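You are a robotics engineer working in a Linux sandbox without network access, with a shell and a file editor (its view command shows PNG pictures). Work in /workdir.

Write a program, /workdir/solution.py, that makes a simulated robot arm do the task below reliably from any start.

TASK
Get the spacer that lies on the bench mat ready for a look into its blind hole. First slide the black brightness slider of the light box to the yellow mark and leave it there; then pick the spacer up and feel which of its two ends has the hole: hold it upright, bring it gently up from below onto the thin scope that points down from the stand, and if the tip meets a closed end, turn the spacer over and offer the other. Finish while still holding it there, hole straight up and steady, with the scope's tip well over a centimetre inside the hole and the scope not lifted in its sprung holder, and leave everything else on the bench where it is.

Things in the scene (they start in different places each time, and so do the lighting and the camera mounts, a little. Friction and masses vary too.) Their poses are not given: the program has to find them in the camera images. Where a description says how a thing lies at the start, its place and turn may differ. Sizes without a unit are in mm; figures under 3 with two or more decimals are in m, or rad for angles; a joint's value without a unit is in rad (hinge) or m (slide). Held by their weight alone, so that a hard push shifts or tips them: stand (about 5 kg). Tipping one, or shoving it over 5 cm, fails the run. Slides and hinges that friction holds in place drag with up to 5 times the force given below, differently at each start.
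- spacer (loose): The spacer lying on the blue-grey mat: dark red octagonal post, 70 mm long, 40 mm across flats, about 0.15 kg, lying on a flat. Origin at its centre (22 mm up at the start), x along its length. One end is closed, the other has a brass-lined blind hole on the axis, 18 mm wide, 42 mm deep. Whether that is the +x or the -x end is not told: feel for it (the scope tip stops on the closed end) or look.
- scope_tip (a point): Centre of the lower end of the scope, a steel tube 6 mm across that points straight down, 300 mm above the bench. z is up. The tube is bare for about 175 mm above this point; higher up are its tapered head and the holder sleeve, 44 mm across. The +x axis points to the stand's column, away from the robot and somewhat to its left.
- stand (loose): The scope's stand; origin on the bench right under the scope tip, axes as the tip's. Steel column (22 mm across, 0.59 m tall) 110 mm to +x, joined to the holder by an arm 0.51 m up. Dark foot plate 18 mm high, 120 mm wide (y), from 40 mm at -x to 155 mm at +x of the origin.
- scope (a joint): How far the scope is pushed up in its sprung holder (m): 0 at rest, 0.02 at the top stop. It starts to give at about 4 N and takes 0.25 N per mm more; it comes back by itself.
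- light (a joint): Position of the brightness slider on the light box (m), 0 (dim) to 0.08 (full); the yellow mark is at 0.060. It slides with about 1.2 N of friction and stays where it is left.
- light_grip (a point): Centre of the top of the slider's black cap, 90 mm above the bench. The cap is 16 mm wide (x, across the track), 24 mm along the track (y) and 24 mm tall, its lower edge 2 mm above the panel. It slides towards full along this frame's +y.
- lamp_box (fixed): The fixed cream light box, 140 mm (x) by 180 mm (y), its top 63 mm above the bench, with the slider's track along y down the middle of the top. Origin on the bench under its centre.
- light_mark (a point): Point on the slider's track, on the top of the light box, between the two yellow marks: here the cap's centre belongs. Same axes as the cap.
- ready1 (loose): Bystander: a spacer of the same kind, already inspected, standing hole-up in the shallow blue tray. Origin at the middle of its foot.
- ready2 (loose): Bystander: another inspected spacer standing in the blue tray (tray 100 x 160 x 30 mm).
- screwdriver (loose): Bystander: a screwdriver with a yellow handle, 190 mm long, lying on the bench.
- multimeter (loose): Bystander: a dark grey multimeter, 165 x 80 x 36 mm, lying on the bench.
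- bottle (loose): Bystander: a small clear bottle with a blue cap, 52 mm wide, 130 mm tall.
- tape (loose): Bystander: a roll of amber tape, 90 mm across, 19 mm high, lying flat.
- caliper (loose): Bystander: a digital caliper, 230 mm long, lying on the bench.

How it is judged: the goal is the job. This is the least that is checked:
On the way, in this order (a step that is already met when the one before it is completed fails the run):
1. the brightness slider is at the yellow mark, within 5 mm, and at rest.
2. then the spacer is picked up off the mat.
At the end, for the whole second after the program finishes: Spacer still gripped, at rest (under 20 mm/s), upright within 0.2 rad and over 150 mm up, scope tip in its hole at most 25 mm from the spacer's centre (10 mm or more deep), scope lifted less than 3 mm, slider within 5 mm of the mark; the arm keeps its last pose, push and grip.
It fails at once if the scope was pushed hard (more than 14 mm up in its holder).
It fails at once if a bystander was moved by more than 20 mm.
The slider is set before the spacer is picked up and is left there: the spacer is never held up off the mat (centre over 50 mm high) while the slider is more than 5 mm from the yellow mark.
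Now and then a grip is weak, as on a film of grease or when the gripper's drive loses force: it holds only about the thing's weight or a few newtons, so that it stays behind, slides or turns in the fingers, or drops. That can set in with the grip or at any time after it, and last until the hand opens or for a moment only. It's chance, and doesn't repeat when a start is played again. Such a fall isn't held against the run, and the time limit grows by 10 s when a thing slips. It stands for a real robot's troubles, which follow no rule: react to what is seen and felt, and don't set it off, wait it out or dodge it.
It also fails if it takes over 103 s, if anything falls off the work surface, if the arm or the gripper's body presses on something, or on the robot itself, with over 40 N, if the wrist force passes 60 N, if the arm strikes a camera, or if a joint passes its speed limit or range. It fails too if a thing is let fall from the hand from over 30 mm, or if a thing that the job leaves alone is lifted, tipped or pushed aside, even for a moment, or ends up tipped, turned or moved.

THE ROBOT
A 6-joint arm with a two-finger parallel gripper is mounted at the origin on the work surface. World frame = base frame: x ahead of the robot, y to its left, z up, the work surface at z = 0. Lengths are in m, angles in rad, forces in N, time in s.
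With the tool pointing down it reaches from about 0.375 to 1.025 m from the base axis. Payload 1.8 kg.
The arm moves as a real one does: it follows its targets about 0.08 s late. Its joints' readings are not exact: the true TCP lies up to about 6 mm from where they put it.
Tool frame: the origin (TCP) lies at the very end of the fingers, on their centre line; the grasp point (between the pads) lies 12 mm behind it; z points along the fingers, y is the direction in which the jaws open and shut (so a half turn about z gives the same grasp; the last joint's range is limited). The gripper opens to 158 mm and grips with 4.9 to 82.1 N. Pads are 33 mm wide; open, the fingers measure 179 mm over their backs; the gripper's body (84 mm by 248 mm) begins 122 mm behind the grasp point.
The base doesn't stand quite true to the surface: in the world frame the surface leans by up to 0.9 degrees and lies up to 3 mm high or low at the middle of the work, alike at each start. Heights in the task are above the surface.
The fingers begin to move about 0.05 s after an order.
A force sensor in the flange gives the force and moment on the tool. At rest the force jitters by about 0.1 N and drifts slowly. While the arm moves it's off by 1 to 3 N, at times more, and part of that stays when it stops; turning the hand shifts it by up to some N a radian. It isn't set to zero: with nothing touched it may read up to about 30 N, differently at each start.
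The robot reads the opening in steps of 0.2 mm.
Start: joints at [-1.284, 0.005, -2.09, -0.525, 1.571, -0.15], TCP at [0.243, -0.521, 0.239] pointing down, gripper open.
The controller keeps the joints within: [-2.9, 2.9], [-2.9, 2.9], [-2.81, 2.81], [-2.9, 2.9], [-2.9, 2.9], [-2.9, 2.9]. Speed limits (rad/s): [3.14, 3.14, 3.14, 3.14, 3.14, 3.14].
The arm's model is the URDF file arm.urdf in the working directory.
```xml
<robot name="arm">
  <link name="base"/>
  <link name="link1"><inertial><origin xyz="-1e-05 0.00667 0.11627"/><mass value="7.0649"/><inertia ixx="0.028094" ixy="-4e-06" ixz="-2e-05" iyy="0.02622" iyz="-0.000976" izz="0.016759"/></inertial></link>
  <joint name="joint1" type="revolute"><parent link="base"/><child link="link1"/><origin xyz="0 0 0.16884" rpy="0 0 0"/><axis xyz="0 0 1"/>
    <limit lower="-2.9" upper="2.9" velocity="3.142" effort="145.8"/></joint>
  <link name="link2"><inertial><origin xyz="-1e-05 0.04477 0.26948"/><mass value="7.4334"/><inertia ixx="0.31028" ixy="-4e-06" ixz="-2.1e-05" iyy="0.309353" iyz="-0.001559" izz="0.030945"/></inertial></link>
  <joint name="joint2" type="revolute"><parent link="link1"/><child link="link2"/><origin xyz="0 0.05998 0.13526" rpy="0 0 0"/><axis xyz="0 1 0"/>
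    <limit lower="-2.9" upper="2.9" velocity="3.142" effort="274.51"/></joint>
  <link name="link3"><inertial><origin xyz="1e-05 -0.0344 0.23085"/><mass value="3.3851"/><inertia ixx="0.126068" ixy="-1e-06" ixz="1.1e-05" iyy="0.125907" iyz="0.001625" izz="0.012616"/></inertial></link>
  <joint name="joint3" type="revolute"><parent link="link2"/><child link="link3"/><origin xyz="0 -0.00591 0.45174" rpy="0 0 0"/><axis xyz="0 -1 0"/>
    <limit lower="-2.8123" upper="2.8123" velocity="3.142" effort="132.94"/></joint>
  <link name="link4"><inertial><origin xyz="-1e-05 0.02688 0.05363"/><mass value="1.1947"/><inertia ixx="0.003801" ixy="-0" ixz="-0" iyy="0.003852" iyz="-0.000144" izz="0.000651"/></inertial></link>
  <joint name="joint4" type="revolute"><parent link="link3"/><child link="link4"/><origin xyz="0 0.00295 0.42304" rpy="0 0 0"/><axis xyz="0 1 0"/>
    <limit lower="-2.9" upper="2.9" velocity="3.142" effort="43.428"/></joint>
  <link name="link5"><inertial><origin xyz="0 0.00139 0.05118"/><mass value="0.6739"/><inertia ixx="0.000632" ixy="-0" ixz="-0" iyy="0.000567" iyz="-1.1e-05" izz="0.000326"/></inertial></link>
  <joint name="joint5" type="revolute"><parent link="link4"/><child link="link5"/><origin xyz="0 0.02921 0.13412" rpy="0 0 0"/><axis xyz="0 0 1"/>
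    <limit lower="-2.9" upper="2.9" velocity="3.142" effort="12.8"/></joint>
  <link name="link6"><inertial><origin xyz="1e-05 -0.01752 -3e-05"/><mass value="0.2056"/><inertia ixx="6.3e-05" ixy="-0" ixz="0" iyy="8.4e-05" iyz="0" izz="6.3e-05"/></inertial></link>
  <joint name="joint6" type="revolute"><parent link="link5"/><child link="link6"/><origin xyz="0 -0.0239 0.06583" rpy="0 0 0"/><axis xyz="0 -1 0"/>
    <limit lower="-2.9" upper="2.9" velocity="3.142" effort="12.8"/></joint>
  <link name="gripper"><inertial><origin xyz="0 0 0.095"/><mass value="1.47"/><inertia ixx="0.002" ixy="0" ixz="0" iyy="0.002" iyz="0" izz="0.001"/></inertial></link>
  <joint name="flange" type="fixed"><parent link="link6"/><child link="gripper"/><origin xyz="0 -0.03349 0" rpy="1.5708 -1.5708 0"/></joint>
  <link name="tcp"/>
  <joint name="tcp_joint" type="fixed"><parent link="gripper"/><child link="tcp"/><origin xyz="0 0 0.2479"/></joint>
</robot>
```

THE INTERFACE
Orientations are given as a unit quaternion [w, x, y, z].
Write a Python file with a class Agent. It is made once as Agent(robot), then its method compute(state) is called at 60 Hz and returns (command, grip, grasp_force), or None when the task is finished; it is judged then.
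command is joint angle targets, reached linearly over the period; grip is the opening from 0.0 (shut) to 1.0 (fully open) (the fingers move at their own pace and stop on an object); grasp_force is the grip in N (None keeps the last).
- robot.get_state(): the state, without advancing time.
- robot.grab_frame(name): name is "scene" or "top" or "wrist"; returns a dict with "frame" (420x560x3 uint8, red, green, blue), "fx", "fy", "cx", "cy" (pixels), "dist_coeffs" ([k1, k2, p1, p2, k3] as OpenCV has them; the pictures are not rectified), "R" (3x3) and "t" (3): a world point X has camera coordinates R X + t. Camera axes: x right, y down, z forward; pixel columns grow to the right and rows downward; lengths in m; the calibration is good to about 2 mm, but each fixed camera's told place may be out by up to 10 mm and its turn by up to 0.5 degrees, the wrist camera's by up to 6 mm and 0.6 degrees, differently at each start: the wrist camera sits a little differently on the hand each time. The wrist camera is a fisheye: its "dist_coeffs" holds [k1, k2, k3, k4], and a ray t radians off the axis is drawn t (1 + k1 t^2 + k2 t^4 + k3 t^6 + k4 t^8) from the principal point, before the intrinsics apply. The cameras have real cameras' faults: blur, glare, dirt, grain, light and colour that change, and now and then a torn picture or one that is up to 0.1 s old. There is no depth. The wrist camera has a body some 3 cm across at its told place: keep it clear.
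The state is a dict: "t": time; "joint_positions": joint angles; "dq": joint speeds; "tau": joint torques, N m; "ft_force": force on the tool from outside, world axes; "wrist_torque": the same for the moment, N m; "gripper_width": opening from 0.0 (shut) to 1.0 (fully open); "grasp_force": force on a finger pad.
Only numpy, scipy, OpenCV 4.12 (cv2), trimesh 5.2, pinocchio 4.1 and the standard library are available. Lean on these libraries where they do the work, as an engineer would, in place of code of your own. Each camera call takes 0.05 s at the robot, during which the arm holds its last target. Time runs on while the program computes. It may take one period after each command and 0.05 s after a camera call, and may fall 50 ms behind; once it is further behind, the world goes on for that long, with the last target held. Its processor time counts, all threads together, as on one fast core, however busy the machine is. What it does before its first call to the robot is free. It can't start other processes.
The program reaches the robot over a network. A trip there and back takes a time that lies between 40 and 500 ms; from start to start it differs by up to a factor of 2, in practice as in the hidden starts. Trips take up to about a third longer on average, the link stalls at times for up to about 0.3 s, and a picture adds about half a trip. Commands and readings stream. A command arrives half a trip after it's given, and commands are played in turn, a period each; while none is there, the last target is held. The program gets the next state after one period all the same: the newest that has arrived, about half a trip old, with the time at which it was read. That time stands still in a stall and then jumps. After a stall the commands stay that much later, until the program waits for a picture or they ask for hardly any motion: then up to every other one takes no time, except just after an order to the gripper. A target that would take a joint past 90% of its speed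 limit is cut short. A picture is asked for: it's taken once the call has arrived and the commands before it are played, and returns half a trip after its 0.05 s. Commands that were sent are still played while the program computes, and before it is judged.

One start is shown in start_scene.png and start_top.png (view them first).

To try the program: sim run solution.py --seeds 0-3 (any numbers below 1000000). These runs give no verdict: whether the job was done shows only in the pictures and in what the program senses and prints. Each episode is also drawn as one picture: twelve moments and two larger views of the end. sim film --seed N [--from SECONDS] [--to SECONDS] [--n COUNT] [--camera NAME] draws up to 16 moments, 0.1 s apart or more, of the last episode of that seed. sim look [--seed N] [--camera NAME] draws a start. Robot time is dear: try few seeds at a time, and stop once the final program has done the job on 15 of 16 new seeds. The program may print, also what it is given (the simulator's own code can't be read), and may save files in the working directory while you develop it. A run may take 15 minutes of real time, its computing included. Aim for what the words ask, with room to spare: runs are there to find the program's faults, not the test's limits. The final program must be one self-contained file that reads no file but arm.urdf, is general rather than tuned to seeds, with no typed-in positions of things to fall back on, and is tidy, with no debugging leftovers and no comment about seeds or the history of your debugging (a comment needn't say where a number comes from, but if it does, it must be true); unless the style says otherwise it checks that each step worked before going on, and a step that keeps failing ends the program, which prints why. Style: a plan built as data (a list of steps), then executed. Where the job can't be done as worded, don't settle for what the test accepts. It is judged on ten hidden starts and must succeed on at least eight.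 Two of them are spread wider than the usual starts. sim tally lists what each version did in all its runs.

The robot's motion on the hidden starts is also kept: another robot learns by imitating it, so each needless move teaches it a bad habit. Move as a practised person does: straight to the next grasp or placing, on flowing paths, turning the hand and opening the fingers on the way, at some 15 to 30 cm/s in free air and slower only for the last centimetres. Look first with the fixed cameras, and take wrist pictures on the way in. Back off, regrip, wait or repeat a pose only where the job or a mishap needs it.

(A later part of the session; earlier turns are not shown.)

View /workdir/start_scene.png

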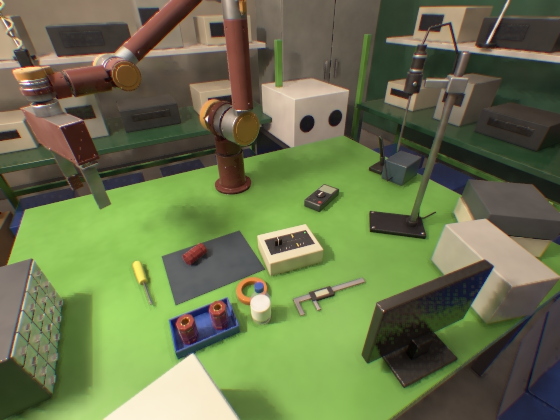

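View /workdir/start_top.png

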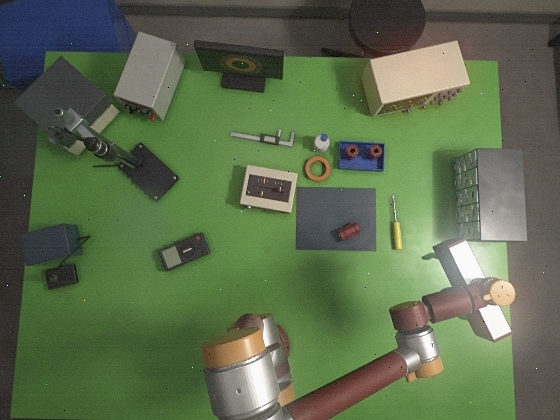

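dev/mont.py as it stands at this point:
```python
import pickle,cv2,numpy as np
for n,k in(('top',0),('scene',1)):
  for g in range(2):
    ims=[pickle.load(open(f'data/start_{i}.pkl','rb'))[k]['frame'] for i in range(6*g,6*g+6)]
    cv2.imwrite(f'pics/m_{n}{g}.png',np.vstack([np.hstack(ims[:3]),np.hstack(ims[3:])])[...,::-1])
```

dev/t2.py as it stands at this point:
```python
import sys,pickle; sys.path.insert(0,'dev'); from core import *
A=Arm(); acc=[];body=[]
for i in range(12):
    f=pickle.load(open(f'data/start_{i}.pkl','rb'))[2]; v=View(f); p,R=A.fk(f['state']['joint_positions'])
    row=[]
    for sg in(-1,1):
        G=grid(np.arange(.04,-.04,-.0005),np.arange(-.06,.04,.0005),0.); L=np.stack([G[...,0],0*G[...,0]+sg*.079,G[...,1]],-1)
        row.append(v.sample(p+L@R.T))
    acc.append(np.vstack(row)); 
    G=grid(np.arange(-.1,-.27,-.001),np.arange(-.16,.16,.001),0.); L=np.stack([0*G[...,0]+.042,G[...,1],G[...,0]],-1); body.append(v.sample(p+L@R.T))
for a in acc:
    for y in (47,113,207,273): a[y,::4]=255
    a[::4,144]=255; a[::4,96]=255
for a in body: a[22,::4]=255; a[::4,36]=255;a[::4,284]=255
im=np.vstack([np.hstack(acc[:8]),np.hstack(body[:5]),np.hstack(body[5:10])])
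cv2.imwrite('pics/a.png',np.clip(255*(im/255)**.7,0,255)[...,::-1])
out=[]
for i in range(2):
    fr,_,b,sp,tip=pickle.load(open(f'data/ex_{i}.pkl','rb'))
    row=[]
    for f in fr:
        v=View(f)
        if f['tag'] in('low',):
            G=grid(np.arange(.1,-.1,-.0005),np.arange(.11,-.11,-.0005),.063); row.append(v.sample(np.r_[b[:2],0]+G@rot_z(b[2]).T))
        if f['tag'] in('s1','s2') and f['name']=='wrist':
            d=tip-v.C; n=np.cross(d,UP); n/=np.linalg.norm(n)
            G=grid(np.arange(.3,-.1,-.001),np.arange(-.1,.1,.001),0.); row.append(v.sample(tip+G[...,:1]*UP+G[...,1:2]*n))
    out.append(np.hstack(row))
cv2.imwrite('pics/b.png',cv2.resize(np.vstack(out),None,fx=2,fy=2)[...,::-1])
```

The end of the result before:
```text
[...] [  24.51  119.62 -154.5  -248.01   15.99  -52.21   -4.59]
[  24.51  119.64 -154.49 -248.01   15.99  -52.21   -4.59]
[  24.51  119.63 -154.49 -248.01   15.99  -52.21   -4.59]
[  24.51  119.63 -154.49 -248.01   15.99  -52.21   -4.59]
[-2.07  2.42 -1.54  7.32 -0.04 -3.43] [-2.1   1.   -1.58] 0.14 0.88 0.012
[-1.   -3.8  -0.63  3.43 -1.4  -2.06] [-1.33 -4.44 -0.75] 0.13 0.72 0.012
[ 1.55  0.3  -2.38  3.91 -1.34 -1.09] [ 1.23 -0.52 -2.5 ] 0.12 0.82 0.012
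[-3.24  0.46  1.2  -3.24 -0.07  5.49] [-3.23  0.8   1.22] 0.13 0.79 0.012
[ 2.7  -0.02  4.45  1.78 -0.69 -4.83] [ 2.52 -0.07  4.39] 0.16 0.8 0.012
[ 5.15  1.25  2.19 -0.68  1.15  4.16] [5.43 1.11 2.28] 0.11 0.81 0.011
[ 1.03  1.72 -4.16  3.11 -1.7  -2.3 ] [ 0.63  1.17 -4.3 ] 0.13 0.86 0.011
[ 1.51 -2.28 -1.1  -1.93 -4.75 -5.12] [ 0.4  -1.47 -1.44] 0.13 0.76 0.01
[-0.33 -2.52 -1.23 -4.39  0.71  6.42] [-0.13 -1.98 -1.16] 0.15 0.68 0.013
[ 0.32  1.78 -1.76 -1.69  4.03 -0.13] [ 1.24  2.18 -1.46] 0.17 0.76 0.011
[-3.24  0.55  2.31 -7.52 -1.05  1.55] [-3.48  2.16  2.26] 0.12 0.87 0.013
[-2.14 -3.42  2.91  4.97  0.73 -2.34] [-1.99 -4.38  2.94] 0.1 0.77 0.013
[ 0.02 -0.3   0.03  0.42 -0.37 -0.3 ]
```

```bash
cd /workdir; cat > solution.py <<'E'
"""Set the light box's slider, then hold the spacer on the scope, hole up.

The job is the list PLAN at the end of this file; Agent executes it. A step that finds
something wrong raises a Setback, and REMEDIES says which steps put it right.

The hand frame is the tool frame moved to the grasp point; the wrist camera sits on its
+x side. A spacer's frame has x along its length, towards the end taken to have the hole.
"""
from collections import Counter, deque, namedtuple

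import cv2
import numpy as np
import pinocchio as pin
from scipy.ndimage import gaussian_filter1d, maximum_filter
from scipy.optimize import least_squares
from scipy.signal import convolve

DT = 1 / 60
UP = np.array([0.0, 0.0, 1.0])

# Robot
FINGER_REACH = 0.012                     # fingertips beyond the grasp point
FULL_OPENING = 0.158
JOINT_LIMIT = np.array([2.88, 2.88, 2.76, 2.88, 2.88, 2.88])
JOINT_SPEED = np.array([1.3, 1.3, 1.5, 1.7, 1.7, 2.1])
FAST, MEDIUM, SLOW, FEEL = 0.28, 0.15, 0.06, 0.022
CAP_GRIP, SPACER_GRIP = 20.0, 50.0

# Things
BOX_TOP, CAP_TOP, CAP_LENGTH = 0.063, 0.090, 0.024
MARK_Y = 0.020                           # the yellow marks, from the box's centre
HALF_LENGTH, HALF_WIDTH, LYING_HEIGHT = 0.035, 0.020, 0.022
FOOT_TOP, FOOT_CENTRE, COLUMN_X, TIP_HEIGHT = 0.018, 0.0575, 0.110, 0.300

# Offering the spacer
GAP = 0.022                              # spacer's top below the tip while aiming
DEPTH = 0.026                            # tip inside the hole at the end
BASELINE = 0.085                         # between the two pictures of the scope
TOUCH = 2.5                              # force that counts as contact
LEAD = 0.007                             # most that a feeling move runs ahead of the readings


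class Setback(Exception):
    """A step did not work; `kind` selects the remedy."""

    def __init__(self, kind, why):
        super().__init__(why)
        self.kind = kind


# ---------------------------------------------------------------- geometry

def wrap(angle):
    return (angle + np.pi) % (2 * np.pi) - np.pi


def heading(yaw):
    return np.array([np.cos(yaw), np.sin(yaw), 0.0])


def azimuth(v):
    return np.arctan2(v[1], v[0])


def pose(p, yaw=0.0, pitch=0.0):
    return pin.SE3(pin.rpy.rpyToMatrix(0.0, pitch, yaw), np.array(p, float))


def apply(T, points):
    return np.asarray(points) @ T.rotation.T + T.translation


def hand_pose(p, yaw, tilt=0.0):
    """Jaws level, camera side towards `yaw`, fingers swung that way by `tilt` from straight down."""
    return pin.SE3(pin.rpy.rpyToMatrix(np.pi, -tilt, yaw), np.array(p, float))


def grid(xs, ys, z):
    x, y = np.meshgrid(xs, ys, indexing="ij")
    return np.stack([x, y, np.full_like(x, z)], -1)


def corners(xs, ys, zs):
    return np.array([(x, y, z) for x in xs for y in ys for z in zs], float)


class Arm:
    """Kinematics of the hand frame."""

    def __init__(self):
        self.model = pin.buildModelFromUrdf("arm.urdf")
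        tcp = self.model.frames[self.model.getFrameId("tcp")]
        self.frame = self.model.addFrame(pin.Frame(
            "hand", tcp.parentJoint, tcp.placement * pose([0, 0, -FINGER_REACH]), pin.FrameType.OP_FRAME))
        self.data = self.model.createData()

    def fk(self, q):
        pin.forwardKinematics(self.model, self.data, q)
        return pin.updateFramePlacement(self.model, self.data, self.frame).copy()

    def ik(self, goal, q):
        for _ in range(60):
            now = self.fk(q)
            error = np.r_[goal.translation - now.translation, pin.log3(goal.rotation @ now.rotation.T)]
            if error @ error < 1e-10:
                return q
            J = pin.computeFrameJacobian(self.model, self.data, q, self.frame, pin.LOCAL_WORLD_ALIGNED)
            step = np.linalg.solve(J.T @ J + 1e-6 * np.eye(6), J.T @ error)
            q = q + step * min(1.0, 0.3 / np.abs(step).max())
        raise Setback("reach", "a pose is out of the arm's reach")

    def downward(self, p, yaw, tilt=0.0):
        """Joints for a hand pointing roughly down."""
        base = azimuth(p) - 0.18
        q = self.ik(hand_pose(p, yaw, tilt), np.array([base, 0.3, -2.3, -1.0, np.pi / 2, wrap(base - yaw)]))
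        q[5] = wrap(q[5])
        return q

    def offering(self, top, held, dip):
        """Joints that hold the spacer upright with the middle of its upper end at `top`.

        The hand points leftwards across the arm, camera uppermost, and link 4 slopes down
        by `dip`, or by more where joint 5 would otherwise come near its limit.
        """
        pitch = pitch_to_hold(held)
        dip = np.arccos(min(np.cos(dip), np.sin(pitch) / np.sin(0.32)))
        bend = np.arcsin(min(np.sin(pitch) / np.cos(dip), 0.95))
        across = np.pi / 2 + np.arctan(np.tan(bend) * np.sin(dip))
        q = np.array([azimuth(top) - 0.6, 0.1, -2.2, dip - 0.7, np.pi - bend, -np.pi / 2 - dip])
        for _ in range(12):
            hand = hand_pose(top, q[0] + across, np.pi / 2 - pitch)
            hand.translation = top - hand.rotation @ apply(held, [HALF_LENGTH, 0, 0])
            q = self.ik(hand, q)
        return q

    def path(self, q, legs):
        """Joint targets, one a period, along straight legs (goal joints, speed) with rounded corners."""
        rows = [np.r_[q, self.fk(q).translation]]
        for goal, speed in legs:
            end = np.r_[goal, self.fk(goal).translation]
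            change = end - rows[-1]
            duration = max(np.linalg.norm(change[6:]) / speed, np.max(np.abs(change[:6]) / JOINT_SPEED))
            rows += list(np.linspace(rows[-1], end, int(duration / DT) + 2)[1:])
        window = np.hanning(29)[1:-1, None]
        padded = np.pad(rows, ((len(window) - 1,) * 2, (0, 0)), "edge")
        rows = convolve(padded, window / window.sum(), "valid")
        return np.array([self.ik(pin.SE3(self.fk(r[:6]).rotation, r[6:]), r[:6]) for r in rows])


def pitch_to_hold(held):
    """How far below level the hand points when the spacer in it stands upright."""
    axis = held.rotation[:, 0]
    return np.arctan2(-axis[2], axis[0])


def within_limits(q):
    return bool(np.all(np.abs(q) <= JOINT_LIMIT))


# ---------------------------------------------------------------- pictures

class View:
    """A calibrated picture. Wrist pictures also know the hand's pose and what the hand hides."""

    def __init__(self, frame):
        self.image = frame["frame"].astype(np.float32)
        self.camera = pin.SE3(np.array(frame["R"], float), np.array(frame["t"], float))
        self.focal = np.array([frame["fx"], frame["fy"]])
        self.centre = np.array([frame["cx"], frame["cy"]])
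        self.radial = frame["dist_coeffs"][:2]
        self.fisheye = len(frame["dist_coeffs"]) == 4
        self.free = np.ones(self.image.shape[:2], np.float32)
        self.hand = None

    @property
    def eye(self):
        return self.camera.inverse().translation

    def project(self, points):
        c = apply(self.camera, points)
        r = np.hypot(c[..., 0], c[..., 1]) + 1e-12
        t = np.arctan2(r, c[..., 2]) if self.fisheye else r / c[..., 2]
        scale = t * (1 + self.radial[0] * t ** 2 + self.radial[1] * t ** 4) / r
        return c[..., :2] * scale[..., None] * self.focal + self.centre

    def sample(self, points, image=None):
        """The picture, or an image made from it, at a list or a grid of world points."""
        image = self.image if image is None else image
        uv = self.project(points).astype(np.float32)
        values = cv2.remap(image, uv.reshape(len(uv), -1, 2), None, cv2.INTER_LINEAR, borderMode=cv2.BORDER_REPLICATE)
        return values.reshape(uv.shape[:-1] + image.shape[2:])

    def hide(self, points):
        hull = cv2.convexHull(np.rint(self.project(points)).astype(np.int32))
        cv2.fillConvexPoly(self.free, hull, 0.0)

    def mount_on(self, hand, correction, opening):
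        self.hand, self.camera = hand, correction * self.camera
        for side in (-1, 1):
            ys = side * (opening / 2 + np.array([-0.002, 0.013]))
            self.hide(apply(hand, np.r_[corners((-0.019, 0.019), ys, (0.013,)), corners((-0.023, 0.023), ys, (-0.06, -0.13))]))
        front = self.project(apply(hand, [(0.0245, y, -0.139) for y in np.linspace(-0.12, 0.12, 13)]))
        cv2.fillPoly(self.free, [np.r_[front, [(560, 420), (0, 420)]].astype(np.int32)], 0.0)


def brightness(image):
    return image.mean(-1)


def redness(image):
    """High on the spacer's red, low on grey, green, yellow and orange."""
    r, g, b = np.moveaxis(image, -1, 0)
    return (r - np.maximum(g, b) - 0.5 * np.abs(g - b)) / (brightness(image) + 30)


def greenness(image):
    r, g, b = np.moveaxis(image, -1, 0)
    return (g - (r + b) / 2) / (brightness(image) + 10)


def blueness(image):
    return (image[..., 2] - image[..., 1]) / (brightness(image) + 30)


# ---------------------------------------------------------------- outline fitting

def edge(a, b, side, count):
    """Samples of an edge: each is its middle, its end and a point just to the given side."""
    a, b = np.array(a, float), np.array(b, float)
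    middles = a + (np.arange(count)[:, None] + 0.5) / count * (b - a)
    return np.stack([middles, middles + (b - a) / (2 * count), middles + 1e-3 * np.array(side)], 1)


def find_edges(view, image, samples, reach):
    """Look across each sample for the strongest edge: (pixels, normals, weights).

    A one-channel image has to rise towards the sample's side; in a colour image any change counts.
    """
    uv = view.project(samples)
    along = uv[:, 1] - uv[:, 0]
    normal = along[:, ::-1] * [1, -1] / (np.linalg.norm(along, axis=1, keepdims=True) + 1e-9)
    normal *= np.sign(np.sum(normal * (uv[:, 2] - uv[:, 0]), 1))[:, None]
    offsets = np.arange(-reach - 1, reach + 1.01, 0.25)
    across = uv[:, :1] + offsets[:, None] * normal[:, None]
    profile = sum(cv2.remap(image, (across + k * along[:, None]).astype(np.float32), None, cv2.INTER_CUBIC)
                  for k in (-0.67, 0, 0.67))
    slope, offsets = profile[:, 6:] - profile[:, :-6], offsets[3:-3]
    if image.ndim == 3:
        slope = np.linalg.norm(slope, axis=-1)
    best, height = slope.argmax(1), slope.max(1)
    crest = np.clip(slope - 0.75 * height[:, None], 0, None) * (np.abs(offsets - offsets[best, None]) < 1.6)
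    shift = (crest * offsets).sum(1) / (crest.sum(1) + 1e-9)
    height = np.clip(height, 0, None) * (best > 0) * (best < len(offsets) - 1)
    return uv[:, 0] + shift[:, None] * normal, normal, np.clip(height / (0.5 * np.percentile(height, 70) + 1e-6), 0, 1)


def fit_outline(view, image, outline, prior, sigma, reaches):
    """The pose near `prior` that lays the outline on the image's edges, and the share that then fits.

    `sigma` is the prior's uncertainty: three shifts and three turns in the thing's own frame.
    """
    def moved(x):
        return prior * pin.SE3(pin.exp3(x[3:] * sigma[3:]), x[:3] * sigma[:3])

    def misfit(x):
        return np.sum((view.project(apply(moved(x), outline[:, 0])) - pixels) * normals, 1)

    def residuals(x):
        e = misfit(x) / (0.25 * reach)
        return np.r_[weights * np.sign(e) * np.sqrt(np.log1p(e * e)) * 0.3 * reach, x]

    x = np.zeros(6)
    for reach in reaches:
        samples = apply(moved(x), outline)
        pixels, normals, weights = find_edges(view, image, samples, reach)
        seen = view.sample(samples[:, 0], view.free) > 0.99
        weights = weights * seen
        x = least_squares(residuals, x, method="lm", xtol=1e-3, ftol=1e-3).x
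    return moved(x), np.sum(weights * (np.abs(misfit(x)) < 0.8)) / max(seen.sum(), 0.3 * len(seen))


def hand_outline():
    """The gripper's body and open pads, as measured in wrist pictures."""
    x, y, front, back, pad = 0.0245, 0.1196, -0.1425, -0.236, 0.016
    edges = [edge((x, -0.108, front), (x, 0.108, front), UP, 32)]
    for s in (-1, 1):
        jaw = s * FULL_OPENING / 2
        edges += [edge((x, s * y, front - 0.008), (x, s * y, back + 0.008), (0, s, 0), 14),
                  edge((x, s * 0.115, back), (x, s * 0.06, back), -UP, 8),
                  edge((-pad, jaw, -0.040), (-pad, jaw, 0.004), (-1, 0, 0), 6),
                  edge((-0.014, jaw, 0.0074), (0.014, jaw, 0.0074), UP, 8),
                  edge((-0.014, jaw, -0.0402), (0.014, jaw, -0.0402), -UP, 8)]
    return np.concatenate(edges)


def box_outline():
    """The light box's top, its dark panel and the two marks, each edge with its brighter side."""
    edges = []
    for s in (-1, 1):
        for x, y, z, out in ((0.036, 0.075, 0.064, 1), (0.070, 0.090, BOX_TOP, -1)):
            edges += [edge((s * x, -0.95 * y, z), (s * x, 0.95 * y, z), (s * out, 0, 0), 20 if out > 0 else 10),
                      edge((-0.9 * x, s * y, z), (0.9 * x, s * y, z), (0, s * out, 0), 14 if out > 0 else 10)]
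    return np.concatenate(edges)


OCTAGON = np.array([(0, np.cos(a), np.sin(a)) for a in np.pi / 8 + np.arange(8) * np.pi / 4]) * HALF_WIDTH / np.cos(np.pi / 8)
SPACER_CORNERS = np.r_[OCTAGON + [HALF_LENGTH, 0, 0], OCTAGON - [HALF_LENGTH, 0, 0]]


def spacer_outline(view, spacer):
    uv = view.project(apply(spacer, SPACER_CORNERS)).astype(np.float32)
    ring = cv2.convexHull(uv, returnPoints=False).ravel()
    return np.concatenate([
        edge(SPACER_CORNERS[i], SPACER_CORNERS[j], -(SPACER_CORNERS[i] + SPACER_CORNERS[j]) / HALF_LENGTH,
             max(1, int(np.linalg.norm(uv[i] - uv[j]) / 2)))
        for i, j in zip(ring, np.roll(ring, 1))])


def calibrate_wrist(view, hand):
    """The correction to the wrist camera's told pose that shows the open hand where it is."""
    prior = pin.SE3(hand.rotation, view.eye)
    outline = apply(prior.inverse() * hand, hand_outline())
    sigma = np.array([0.003] * 3 + [0.005] * 3)
    fits = [fit_outline(view, view.image, outline, prior, sigma, reaches)
            for reaches in ((10, 5, 2.5, 1.5), (16, 10, 5, 2.5, 1.5))]
    fitted, share = max(fits, key=lambda fit: fit[1])
    return view.camera * fitted * prior.inverse() * view.camera.inverse(), share


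# ---------------------------------------------------------------- finding things on the bench

CELL = 0.005
BENCH_X, BENCH_Y = np.arange(0.15, 0.95, CELL), np.arange(-0.6, 0.7, CELL)
YAWS = np.radians(np.arange(-90, 90, 7.5))


def ring_kernels(inner, outer, core=(-1.0, -1.0)):
    """For each yaw: the mean of a rectangle (less its core) minus the mean of a frame round it."""
    reach = np.ceil(np.hypot(*outer) / CELL)
    cells = np.arange(-reach, reach + 1) * CELL
    kernels = []
    for yaw in YAWS:
        local = np.abs(grid(cells, cells, 0.0) @ pose(UP, yaw).rotation)[..., :2]
        a, b, c = (np.clip((np.array(half) - local) / CELL + 0.5, 0, 1).prod(-1) for half in (core, inner, outer))
        kernels.append(((b - a) / (b - a).sum() - (c - b) / (c - b).sum()).astype(np.float32))
    return kernels


PANEL_KERNELS = ring_kernels((0.036, 0.075), (0.070, 0.090))
FOOT_KERNELS = ring_kernels((0.0975, 0.060), (0.1175, 0.080), core=(0.0775, 0.040))
SPACER_KERNELS = ring_kernels((HALF_LENGTH, HALF_WIDTH), (0.050, 0.035))


def bench_map(view, z):
    return cv2.GaussianBlur(view.sample(grid(BENCH_X, BENCH_Y, z)), (0, 0), 0.6)


def match(image, kernels):
    return np.array([cv2.filter2D(image, -1, kernel) for kernel in kernels])


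def loosely(scores):
    """Allow for the disagreement between two fixed cameras."""
    return maximum_filter(scores, (1, 5, 5))


def distance_from(p):
    return np.hypot(BENCH_X[:, None] - p[0], BENCH_Y - p[1])


def best_match(scores, z, least, what):
    k, i, j = np.unravel_index(scores.argmax(), scores.shape)
    if scores[k, i, j] < least:
        raise Setback("unseen", f"the {what} is not seen on the bench")
    return pose([BENCH_X[i], BENCH_Y[j], z], YAWS[k])


def find_box(top, scene):
    a, b = (match(-np.log(bench_map(v, BOX_TOP).min(-1) + 20), PANEL_KERNELS) for v in (top, scene))
    return best_match(a + loosely(b), 0.0, 0.4, "light box")


def blue_patches(top):
    return cv2.blur(np.clip(blueness(bench_map(top, LYING_HEIGHT)) - 0.12, 0, 0.2), (21, 21))


def find_spacer(top, scene):
    a, b = (match(np.clip(redness(bench_map(v, LYING_HEIGHT)), 0, 0.3), SPACER_KERNELS) for v in (top, scene))
    return best_match(a + 0.5 * loosely(b.max(0)[None]) - 4 * blue_patches(top), LYING_HEIGHT, 0.12, "spacer")


def find_stand(top, scene, box, spacer):
    """The stand, from its foot plate: a rectangle that is not green, with green all round."""
    a, b = (match(-np.clip(greenness(bench_map(v, FOOT_TOP)) / 0.2, 0, 1), FOOT_KERNELS) for v in (top, scene))
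    scores = a + 0.5 * loosely(b) - 10 * blue_patches(top)
    scores[:, (distance_from(box.translation) < 0.12) | (distance_from(spacer.translation) < 0.28)] = 0
    return best_match(scores, 0.0, 0.4, "stand") * pose([-FOOT_CENTRE, 0, 0])


# ---------------------------------------------------------------- close looks

def fit_box(view, prior, slack):
    sigma = np.array([slack, slack, 0.004, 0.004, 0.004, 6 * slack])
    reaches = (12, 7, 4, 2, 1.5) if slack > 0.005 else (4, 2, 1.5)
    return fit_outline(view, np.ascontiguousarray(view.image[..., 0]), box_outline(), prior, sigma, reaches)


def find_stripe(view, box, xs, z, ys):
    """Where along the track a bright stripe lies across it: (y, contrast)."""
    fine = np.arange(ys[0] - 0.008, ys[1] + 0.008, 0.00025)
    points = apply(box, grid(np.array(xs), fine, z))
    profile = gaussian_filter1d(view.sample(points)[..., :2].mean(-1), 3, axis=1)
    ridge = np.minimum(profile[:, 24:-24] - profile[:, :-48], profile[:, 24:-24] - profile[:, 48:])
    seen = view.sample(points[:, 24:-24], view.free) > 0.5
    ridge = np.median(ridge * seen, 0)
    best = ridge.argmax()
    near = slice(max(best - 12, 0), best + 13)
    level = profile.mean(0)
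    crest = np.clip((level[24:-24] - (level[:-48] + level[48:]) / 2)[near] - 0.5 * ridge[best], 1e-6, None)
    return np.average(fine[24:-24][near], weights=crest), ridge[best]


def find_cap(view, box, ys=(-0.044, 0.044)):
    return find_stripe(view, box, np.linspace(-0.006, 0.006, 7), CAP_TOP, ys)


def find_mark(view, box):
    return find_stripe(view, box, np.linspace(0.017, 0.031, 7), 0.064, (MARK_Y - 0.004, MARK_Y + 0.004))


def silhouette_probes():
    """Points that are inside a spacer's silhouette, and rings of points round it."""
    turns = np.arange(12) * np.pi / 6
    circle = np.stack([0 * turns, np.cos(turns), np.sin(turns)], 1)
    return np.concatenate([circle * 0.016 + [x, 0, 0] for x in np.linspace(-0.031, 0.031, 7)])


def search_spacer(view, candidates):
    """The candidate pose whose silhouette covers most red and least else."""
    centre = view.project(np.mean([c.translation for c in candidates], 0))
    origin = np.rint(centre).astype(int) - 64
    crop = (128, 128), tuple(origin + 63.5)
    red = redness(cv2.GaussianBlur(cv2.getRectSubPix(view.image, *crop), (0, 0), 0.8))
    free = cv2.getRectSubPix(view.free, *crop)
    level = max(0.4 * np.percentile(red[free > 0.5], 99.3), 0.03)
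    gain = cv2.resize(np.clip(red / level - 0.6, -0.6, 1) * free, None, fx=2, fy=2)
    outlines = view.project(np.array([apply(c, SPACER_CORNERS) for c in candidates])) - origin
    scores = []
    for outline in np.rint((2 * outlines + 0.5) * 8).astype(np.int32):
        mask = cv2.fillConvexPoly(np.zeros(gain.shape, np.uint8), cv2.convexHull(outline), 1, shift=3)
        scores.append(cv2.mean(gain, mask)[0] * cv2.countNonZero(mask))
    return candidates[int(np.argmax(scores))]


def fit_spacer(view, prior, sigma, reaches=(4, 2.5, 1.5)):
    red = view.image[..., 0] - view.image[..., 1]
    return fit_outline(view, red, spacer_outline(view, prior), prior, np.array(sigma), reaches)


def locate_lying(view, guess):
    """A lying spacer's pose from one picture, given a guess good to some 25 mm."""
    for span, count, turns in ((0.028, 9, (0,)), (0.006, 3, np.linspace(-0.36, 0.36, 7))):
        shifts = np.linspace(-span, span, count)
        guess = search_spacer(view, [guess * pose([x, y, 0], a) for x in shifts for y in shifts for a in turns])
    return fit_spacer(view, guess, [0.005, 0.005, 0.0005, 0.002, 0.002, 0.1])


def hole_evidence(view, spacer):
    """How strongly the picture says that the hole is in the +x end (negative: in the -x end)."""
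    eye = apply(spacer.inverse(), view.eye)
    end = np.sign(eye[0])
    facing = (abs(eye[0]) - HALF_LENGTH) / np.linalg.norm(eye)
    pixels = 0.024 * facing * view.focal[0] / np.linalg.norm(eye)
    turns = np.arange(16) * np.pi / 8
    circle = np.stack([0 * turns, np.cos(turns), np.sin(turns)], 1)
    bush = apply(spacer, np.concatenate([circle * r for r in (0.004, 0.008, 0.0105)]) + [end * HALF_LENGTH, 0, 0])
    if pixels < 1.2 or view.sample(bush, view.free).mean() < 0.7:
        return 0.0
    body = view.sample(apply(spacer, np.concatenate([circle * 0.012 + [x, 0, 0] for x in (-0.02, -0.01, 0, 0.01)])))
    body, bush = np.median(body, 0), view.sample(bush).mean(0)
    brass = (bush[1] - bush[2]) / max(bush[0] - bush[2], 5) - (body[1] - body[2]) / max(body[0] - body[2], 5)
    return end * np.clip((brass - 0.2) / 0.15, -1, 1) * min(pixels - 1, 4)


def scope_scores(view, tip, lateral):
    """Evidence for the tube at each lean and each sideways shift from `tip`, and for its sleeve."""
    sight = heading(azimuth(tip - view.eye))
    left = np.cross(UP, sight)

    def edges(heights, radius, leans):
        shifts = lateral[:, None] + np.array([-radius, radius])
        total = []
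        for lean in leans:
            centres = tip + heights[:, None] * UP + (lean * (heights - 0.085))[:, None] * left
            points = centres[:, None] + shifts.ravel()[:, None] * left
            change = np.linalg.norm(view.sample(points + 0.001 * left) - view.sample(points - 0.001 * left), axis=-1)
            pair = np.sqrt(change.reshape(len(heights), -1, 2).prod(-1))
            total.append((pair / (pair + 25)).mean(0))
        return np.array(total)

    return edges(np.arange(0.012, 0.165, 0.004), 0.0032, LEANS), edges(np.arange(0.2, 0.235, 0.004), 0.0222, [0.0])[0], left


LEANS = np.linspace(-0.024, 0.024, 7)


def locate_scope(views, guess, span):
    """The scope's tip from pictures taken side by side, and how clearly the fainter one shows the tube."""
    lateral = np.arange(-span, span, 0.0004)
    looks = [scope_scores(view, guess, lateral) for view in views]
    profiles = np.array([gaussian_filter1d(tube, 1.5, axis=1) + 0.7 * maximum_filter(sleeve, 9) for tube, sleeve, _ in looks])
    lean = np.argmax(profiles.max(2).sum(0) - 20 * LEANS ** 2)
    rows, values, clarity = [], [], []
    for view, (tube, _, left), profile in zip(views, looks, profiles):
        best = profile[lean].argmax()
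        near = slice(max(best - 5, 0), best + 6)
        crest = np.clip(tube[lean, near] - 0.8 * tube[lean, near].max(), 1e-9, None)
        seen = guess + np.average(lateral[near], weights=crest) * left
        normal = np.cross(UP, heading(azimuth(seen - view.eye)))
        rows.append(normal[:2])
        values.append(normal @ (seen - guess))
        clarity.append(tube[lean, near].max() - np.median(tube[lean]))
    shift = np.linalg.lstsq(np.r_[rows, 0.01 * np.eye(2)], np.r_[values, 0, 0], rcond=None)[0]
    return guess + np.r_[shift, 0] - 0.085 * LEANS[lean] * looks[-1][2], min(clarity)


# ---------------------------------------------------------------- the robot

class Agent:
    def __init__(self, robot):
        self.robot, self.arm = robot, Arm()
        self.state = robot.get_state()
        self.q = np.array(self.state["joint_positions"])
        self.opening = self.wanted_opening = FULL_OPENING
        self.finger_speed = 0.15
        self.grip_force = CAP_GRIP
        self.forces = deque(maxlen=12)
        self.job = self.execute(PLAN)

    def compute(self, state):
        self.state = state
        self.forces.append(state["ft_force"])
        try:
            next(self.job)
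        except StopIteration:
            return None
        stride = self.finger_speed * DT
        self.opening += np.clip(self.wanted_opening - self.opening, -stride, stride)
        return self.q, self.opening / FULL_OPENING, self.grip_force

    def execute(self, plan):
        pending, setbacks = deque(plan), Counter()
        while pending:
            step = pending.popleft()
            try:
                yield from step(self)
            except Setback as setback:
                print(f"{self.state['t']:.1f} s, {step.__name__}: {setback}")
                setbacks[step, setback.kind] += 1
                remedy = REMEDIES.get(setback.kind)
                if remedy is None or setbacks[step, setback.kind] >= remedy.tries:
                    print(f"Giving up in {step.__name__}: {setback}")
                    return
                if remedy.resume is None:
                    pending.extendleft([step, *reversed(remedy.steps)])
                else:
                    pending = deque(remedy.steps + plan[plan.index(remedy.resume):])
        print("Done: the spacer is on the scope, hole up.")

    # ---- senses

    def width(self):
        return self.state["gripper_width"] * FULL_OPENING

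    def force(self, count=4):
        return np.mean(list(self.forces)[-count:], 0)

    def wrist_view(self):
        yield from self.wait(0.08)
        view = View(self.robot.grab_frame("wrist"))
        view.mount_on(view.camera.inverse() * self.mount, self.correction, max(self.width(), self.opening))
        return view

    def check_hold(self):
        if not 0.036 < self.width() < 0.046:
            raise Setback("lost", "the spacer is not between the fingers")

    # ---- motion

    def wait(self, seconds):
        for _ in range(round(seconds / DT)):
            yield

    def move(self, *legs, watch=None):
        """Follow the legs; if `watch` raises a Setback, brake along the path first."""
        path = self.arm.path(self.q, legs)
        if np.any(np.abs(path) > JOINT_LIMIT + 0.02):
            raise Setback("reach", "a move would take a joint out of its range")
        for i, self.q in enumerate(path):
            yield
            try:
                if watch:
                    watch()
            except Setback:
                for place in i + np.cumsum(np.linspace(1, 0, 15)):
                    self.q = along(path, place)
                    yield
                raise

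    def feel(self, goal, speed=FEEL):
        """Move towards `goal`, never far ahead of the force readings; say whether something was touched."""
        path = self.arm.path(self.q, [(goal, speed)])
        baseline, place, rate = self.force(12), 0.0, 1.0
        while True:
            if np.linalg.norm(self.force() - baseline) > TOUCH:
                yield from self.wait(0.1)
                if np.linalg.norm(self.force(8) - baseline) > TOUCH:
                    return True
            lead = np.linalg.norm(self.arm.fk(self.q).translation - self.arm.fk(self.state["joint_positions"]).translation)
            if place >= len(path) and lead < 0.001:
                return False
            rate += 0.3 * (np.clip((LEAD - lead) / 0.002, 0, 1) - rate)
            place += rate
            self.q = along(path, place)
            yield

    def set_fingers(self, opening, speed=0.15):
        self.wanted_opening, self.finger_speed = opening, speed

    def close_fingers(self, force):
        """Close until the fingers have come to rest on something."""
        self.grip_force = force
        self.set_fingers(0.0, 0.12)
        start, widths = self.width(), deque(maxlen=6)
        deadline = self.state["t"] + 2.5
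        while self.state["t"] < deadline:
            yield
            if not widths or self.state["t"] > widths[-1][0]:
                widths.append((self.state["t"], self.width()))
            if self.width() < start - 0.004 and len(widths) == 6 and np.ptp([w for _, w in widths]) < 0.0005:
                break
        self.opening = 0.0

    def open_fingers(self, opening):
        self.opening = self.width()
        self.set_fingers(opening, 0.2)
        yield from self.wait(0.15)

    # ---- steps

    def survey(self):
        """Find everything with the fixed cameras and calibrate the wrist camera on the hand."""
        top, scene, wrist = (View(self.robot.grab_frame(name)) for name in ("top", "scene", "wrist"))
        hand = self.arm.fk(self.state["joint_positions"])
        self.mount = wrist.camera * hand
        self.correction, share = calibrate_wrist(wrist, hand)
        if share < 0.45:
            raise Setback("unseen", "the hand is not recognised in the wrist picture")
        self.box = find_box(top, scene)
        self.spacer = find_spacer(top, scene)
        self.stand = find_stand(top, scene, self.box, self.spacer)
        self.evidence = 0.0
        for view in (scene, top):
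            self.weigh_ends(view)
        yield

    def weigh_ends(self, view):
        """Add what a picture shows of the lying spacer's ends; return the pose seen, if any."""
        seen, share = locate_lying(view, self.spacer)
        if share < 0.45:
            return None
        self.evidence += hole_evidence(view, seen)
        return seen

    def on_track(self, y, height):
        """Joints for the grasp point above the slider's track, jaws along it."""
        return self.arm.downward(apply(self.box, [0, y, height]), azimuth(self.box.rotation[:, 0]))

    def reach_slider(self):
        self.set_fingers(0.1, 0.08)
        yield from self.move((self.on_track(-0.015, CAP_TOP + 0.05), FAST))

    def grip_slider(self):
        view = yield from self.wrist_view()
        box, share = fit_box(view, self.box, 0.012)
        self.cap, contrast = find_cap(view, box)
        if share < 0.35 or contrast < 4:
            raise Setback("unseen", "the slider is not recognised in the wrist picture")
        self.box = box
        self.weigh_ends(view)
        self.set_fingers(0.046)
        yield from self.move((self.on_track(self.cap, CAP_TOP + 0.02), MEDIUM), (self.on_track(self.cap, CAP_TOP - 0.002), 0.08))
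        yield from self.close_fingers(CAP_GRIP)
        if abs(self.width() - CAP_LENGTH) > 0.004:
            raise Setback("cap", "the slider's cap is not between the fingers")
        self.aim = MARK_Y

    def slide_to_mark(self):
        yield from self.move((self.on_track(self.aim, CAP_TOP - 0.002), 0.08))
        view = yield from self.wrist_view()
        box, share = fit_box(view, self.box, 0.003)
        cap, cap_contrast = find_cap(view, box, (self.aim - 0.01, self.aim + 0.01))
        mark, mark_contrast = find_mark(view, box)
        if abs(self.width() - CAP_LENGTH) > 0.004:
            raise Setback("cap", "the slider's cap slipped in the fingers")
        if cap_contrast < 4:
            cap = apply(box.inverse(), view.hand.translation)[1]
        if mark_contrast < 8:
            mark = MARK_Y
        print(f"slider {1000 * (cap - mark):+.1f} mm from the mark")
        if abs(cap - mark) > 0.002:
            self.aim += mark - cap
            raise Setback("off mark", "the slider is not at the mark")
        self.weigh_ends(view)

    def leave_slider(self):
        yield from self.open_fingers(0.07)
        self.via = [(self.on_track(self.aim, CAP_TOP + 0.055), MEDIUM)]

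    def plan_grasp(self):
        """Joints above and at the spacer, with the hand leaning over the hole's end as far as it can."""
        if self.evidence < 0:
            self.spacer, self.evidence = self.spacer * pose([0, 0, 0], np.pi), -self.evidence
        yaw = azimuth(self.spacer.rotation[:, 0])
        centre = self.spacer.translation + 0.002 * UP
        for twist in (0, -0.07, 0.07, -0.14, 0.14, -0.21, 0.21, -0.28, 0.28):
            for lean in (0.35, 0.28, 0.2, 0.13):
                back = -hand_pose(centre, yaw + twist, -lean).rotation[:, 2]
                joints = [self.arm.downward(centre + d * back, yaw + twist, -lean) for d in (0.11, 0.06, 0.015, 0)]
                if all(within_limits(q) and abs(q[2]) < 2.71 for q in joints) and np.ptp([q[5] for q in joints]) < 1:
                    return joints
        raise Setback("reach", "no grasp of the spacer is within reach")

    def reach_spacer(self):
        high, above, _, _ = self.plan_grasp()
        self.set_fingers(0.08)
        via, self.via = self.via, []
        yield from self.move(*via, (high, FAST), (above, MEDIUM))

    def grasp_spacer(self):
        view = yield from self.wrist_view()
        seen = self.weigh_ends(view)
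        if seen is None:
            raise Setback("unseen", "the spacer is not recognised in the wrist picture")
        self.spacer = seen
        high, _, near, grasp = self.plan_grasp()
        if abs(grasp[5] - self.q[5]) > 1:
            raise Setback("other end", "the spacer has to be taken from its other end")
        self.set_fingers(0.062)
        yield from self.move((near, MEDIUM), (grasp, SLOW))
        yield from self.close_fingers(SPACER_GRIP)
        self.check_hold()
        held = self.arm.fk(grasp).inverse() * self.spacer
        lean = pitch_to_hold(held)
        self.held = pose(held.translation * [1, 0, 1], 0.0, lean)
        self.via = [(high, 0.2)]

    def under_tip(self, gap, left=0.0):
        """Joints for the spacer's top `gap` below the scope's tip, and `left` of it as the hand sees it."""
        top = self.tip - gap * UP
        q = self.arm.offering(top, self.held, self.dip)
        if left:
            q = self.arm.offering(top - left * self.arm.fk(q).rotation[:, 1], self.held, self.dip)
        return q

    def carry_to_scope(self):
        self.tip = apply(self.stand, [0, 0, TIP_HEIGHT + self.box.translation[2]])
        for self.dip in (0.6, 0.75, 0.9, 1.05):
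            beside = self.under_tip(GAP + 0.012, BASELINE)
            if abs(beside[2]) < 2.6:
                break
        via, self.via = self.via, []
        yield from self.move(*via, (beside, FAST), watch=self.check_hold)

    def look_at_held(self, view):
        """Measure how the spacer sits in the hand."""
        self.check_hold()
        seen, share = fit_spacer(view, view.hand * self.held, [0.003, 0.001, 0.0015, 0.002, 0.01, 0.005])
        held = view.hand.inverse() * seen
        print("held", np.round(1000 * held.translation, 1), np.round(1000 * self.held.translation, 1), share, hole_evidence(view, seen))
        return held

    def aim_at_tip(self):
        first = yield from self.wrist_view()
        self.look_at_held(first)
        self.tip, _ = locate_scope([first], self.tip, 0.035)
        yield from self.move((self.under_tip(GAP), 0.2), watch=self.check_hold)
        second = yield from self.wrist_view()
        self.held = self.look_at_held(second)
        self.tip, clarity = locate_scope([first, second], self.tip, 0.035)
        print("tip", self.tip, clarity, self.stand.translation)

    def offer(self):
        yield from self.move((self.under_tip(GAP - 0.008), SLOW), watch=self.check_hold)
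        touched = yield from self.feel(self.under_tip(-DEPTH))
        if touched:
            raise Setback("touched", "the tip met the spacer's end")

    def confirm(self):
        view = yield from self.wrist_view()
        self.look_at_held(view)


def along(path, place):
    """The joint target at a fractional index of a path."""
    i = min(int(place), len(path) - 2)
    return path[i] + min(place - i, 1.0) * (path[i + 1] - path[i])


PLAN = [
    Agent.survey,
    Agent.reach_slider,
    Agent.grip_slider,
    Agent.slide_to_mark,
    Agent.leave_slider,
    Agent.reach_spacer,
    Agent.grasp_spacer,
    Agent.carry_to_scope,
    Agent.aim_at_tip,
    Agent.offer,
    Agent.confirm,
]

Remedy = namedtuple("Remedy", "steps resume tries")
REMEDIES = {
    "unseen": Remedy([], None, 4),
    "off mark": Remedy([], None, 4),
    "other end": Remedy([], Agent.reach_spacer, 3),
}
E
cat > dev/run.py <<'E'
import sys,pickle,os; sys.path.insert(0,'/workdir')
import numpy as np, solution as S
np.set_printoptions(precision=4,suppress=True,linewidth=200)
class Rec:
    def __init__(s,r): s.r=r; s.fr=[]; s.a=None
    def get_state(s): return s.r.get_state()
    def grab_frame(s,n):
        f=s.r.grab_frame(n); a=s.a; fr=sys._getframe(1)
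        while fr.f_code.co_name in('wrist_view','<genexpr>','<listcomp>'): fr=fr.f_back
        g=dict(f,name=n,tag=fr.f_code.co_name,q=a.q.copy(),st=a.state,opening=a.opening,attrs={k:(v.copy() if hasattr(v,'copy') else v) for k,v in a.__dict__.items() if isinstance(v,(S.pin.SE3,float,np.ndarray))})
        s.fr.append(g); return f
class Agent(S.Agent):
    def __init__(s,r):
        s.rec=Rec(r); s.rec.a=s; s.log=[]; super().__init__(s.rec)
    def save(s):
        i=0
        while os.path.exists(f'data/r_{i}.pkl'): i+=1
        pickle.dump((s.rec.fr,s.log,{k:v for k,v in s.__dict__.items() if isinstance(v,(S.pin.SE3,float,np.ndarray))}),open(f'data/r_{i}.pkl','wb')); print('saved r_%d'%i)
    def compute(s,st):
        s.log.append((st,s.q.copy(),s.opening))
        try: o=super().compute(st)
        except Exception: s.save(); raise
        if o is None: s.save()
        return o
E
cat > dev/t4.py <<'E'
import sys,pickle,time; sys.path.insert(0,'.'); from solution import *
np.set_printoptions(precision=3,suppress=True,linewidth=200)
A=Arm()
for i in range(12):
    F=pickle.load(open(f'data/start_{i}.pkl','rb')); t,s,w=map(View,F[:3]); t0=time.time()
    c,sh=calibrate_wrist(w,A.fk(F[2]['state']['joint_positions']))
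    b=find_box(t,s); p=find_spacer(t,s); st=find_stand(t,s,b,p); o=[]
    for v in(s,t):
        q,h=locate_lying(v,p); o+=[q.translation[:2],round(azimuth(q.rotation[:,0]),2),round(h,2),round(hole_evidence(v,q),2)]
    print(i,round(sh,2),c.translation*1000,st.translation[:2],*o,round(time.time()-t0,2))
for i in range(2):
    fr,_,b,sp,tip=pickle.load(open(f'data/ex_{i}.pkl','rb')); w=View(fr[2]); hand=A.fk(_[0][0]['joint_positions']); mount=w.camera*hand; c,_=calibrate_wrist(w,hand); V={}
    for f in fr[3:]:
        if f['name']=='wrist': v=View(f); v.mount_on(v.camera.inverse()*mount,c,f['g']*.158); V[f['tag']]=v
    for k in('hover','low'):
        B,sh=fit_box(V[k],pose([b[0],b[1],0],b[2]),.012); print(k,B.translation*1000,pin.rpy.matrixToRpy(B.rotation),sh,find_cap(V[k],B),find_mark(V[k],B))
    for k in('hover','low','pre'):
        q,h=locate_lying(V[k],pose([sp[0],sp[1],.022],sp[2])); print(k,q.translation*1000,azimuth(q.rotation[:,0]),h,hole_evidence(V[k],q))
    t0=time.time(); print(tip,locate_scope([V['s1']],tip,.035),locate_scope([V['s1'],V['s2']],tip,.035),time.time()-t0)
E
python3 dev/t4.py
```

```text
0 0.87 [ 2.406  2.322 -1.069] [0.617 0.188] [ 0.367 -0.227] 0.97 0.83 -0.1 [ 0.381 -0.226] 0.91 1.0 0.0 0.48
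1 0.73 [-3.812  1.094 -0.425] [0.435 0.349] [ 0.526 -0.224] 1.42 0.82 0.0 [ 0.504 -0.204] 1.43 0.89 0.0 0.47
2 0.81 [ 0.291 -1.023 -2.667] [0.459 0.169] [ 0.453 -0.291] 0.96 0.99 0.6 [ 0.443 -0.298] 0.93 0.9 0.0 0.44
3 0.79 [0.452 2.877 1.859] [0.44  0.341] [ 0.45  -0.309] 1.22 1.0 0.0 [ 0.454 -0.313] 1.21 0.96 0.0 0.46
4 0.8 [-0.04  -3.604  3.746] [0.545 0.346] [ 0.394 -0.223] -0.78 0.89 2.83 [ 0.395 -0.221] -0.83 0.96 0.0 0.46
5 0.82 [ 1.231 -5.522  1.033] [0.48  0.266] [ 0.417 -0.257] -1.44 0.66 0.0 [ 0.411 -0.25 ] -1.43 0.93 0.0 0.46
6 0.87 [ 1.703 -0.142 -4.288] [0.499 0.335] [ 0.505 -0.198] -1.17 0.93 -1.78 [ 0.499 -0.206] -1.16 0.96 0.0 0.45
7 0.76 [-2.263 -1.255 -1.414] [0.57  0.216] [ 0.412 -0.328] -1.38 0.87 0.0 [ 0.42 -0.34] -1.3 0.76 0.28 0.46
8 0.68 [-2.53   0.551 -1.138] [0.504 0.369] [ 0.488 -0.242] 0.36 0.89 -3.23 [ 0.469 -0.243] 0.31 0.96 0.0 0.47
9 0.75 [ 1.785  0.04  -1.784] [0.629 0.219] [ 0.383 -0.197] 1.31 0.75 0.0 [ 0.393 -0.195] 1.29 0.93 0.0 0.44
10 0.86 [0.548 2.655 2.935] [0.6   0.201] [ 0.417 -0.319] -0.96 0.96 1.83 [ 0.406 -0.314] -0.96 0.96 0.0 0.46
11 0.78 [-3.419  1.457  3.287] [0.56  0.266] [ 0.512 -0.209] -0.26 0.9 3.77 [ 0.505 -0.213] -0.29 0.96 0.0 0.46
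hover [441.401  52.574  -4.4  ] [ 0.    -0.     0.044] 0.5464591979980469 (np.float64(-0.023224044755146556), np.float32(50.823227)) (np.float64(0.019203199463471342), np.float32(24.689636))
low [442.131  49.471  -2.476] [ 0.   -0.    0.05] 0.5343019697401259 (np.float64(-0.01998218364446001), np.float32(70.56897)) (np.float64(0.021257323174302227), np.float32(25.372192))
hover [ 379.675 -227.623   21.992] 0.9004131020328927 0.9 1.630410501572883
low [ 379.807 -226.552   21.972] 0.8710443294070437 0.8709677419354839 1.8338373815126374
pre [ 381.142 -231.145   21.95 ] 0.9038023234945158 0.7894736842105263 3.1315141659283254
[0.617 0.188 0.3  ] (array([0.618, 0.188, 0.3  ]), np.float32(0.39664763)) (array([0.616, 0.184, 0.3  ]), np.float32(0.39664763)) 0.04113340377807617
hover [543.857  82.494  -2.153] [0.    0.    0.452] 0.997832762889373 (np.float64(-0.021340635670504517), np.float32(36.028534)) (np.float64(0.01999622711404977), np.float32(63.376686))
low [543.876  82.666  -2.317] [-0.     0.001  0.454] 0.9975490831348994 (np.float64(-0.021170688833662164), np.float32(70.7309)) (np.float64(0.020060530262940753), np.float32(79.67105))
hover [ 508.92  -226.724   21.952] 1.2346012785982117 0.7142857142857143 -3.045772197179107
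low [ 492.631 -237.665   22.   ] 1.4398966328953218 0.0 0.0
pre [ 516.604 -225.93    21.929] 1.4297365241410647 0.8157894736842105 -3.569885452800091
[0.435 0.349 0.3  ] (array([0.448, 0.345, 0.3  ]), np.float32(0.38250047)) (array([0.446, 0.339, 0.3  ]), np.float32(0.32797787)) 0.037134408950805664
```

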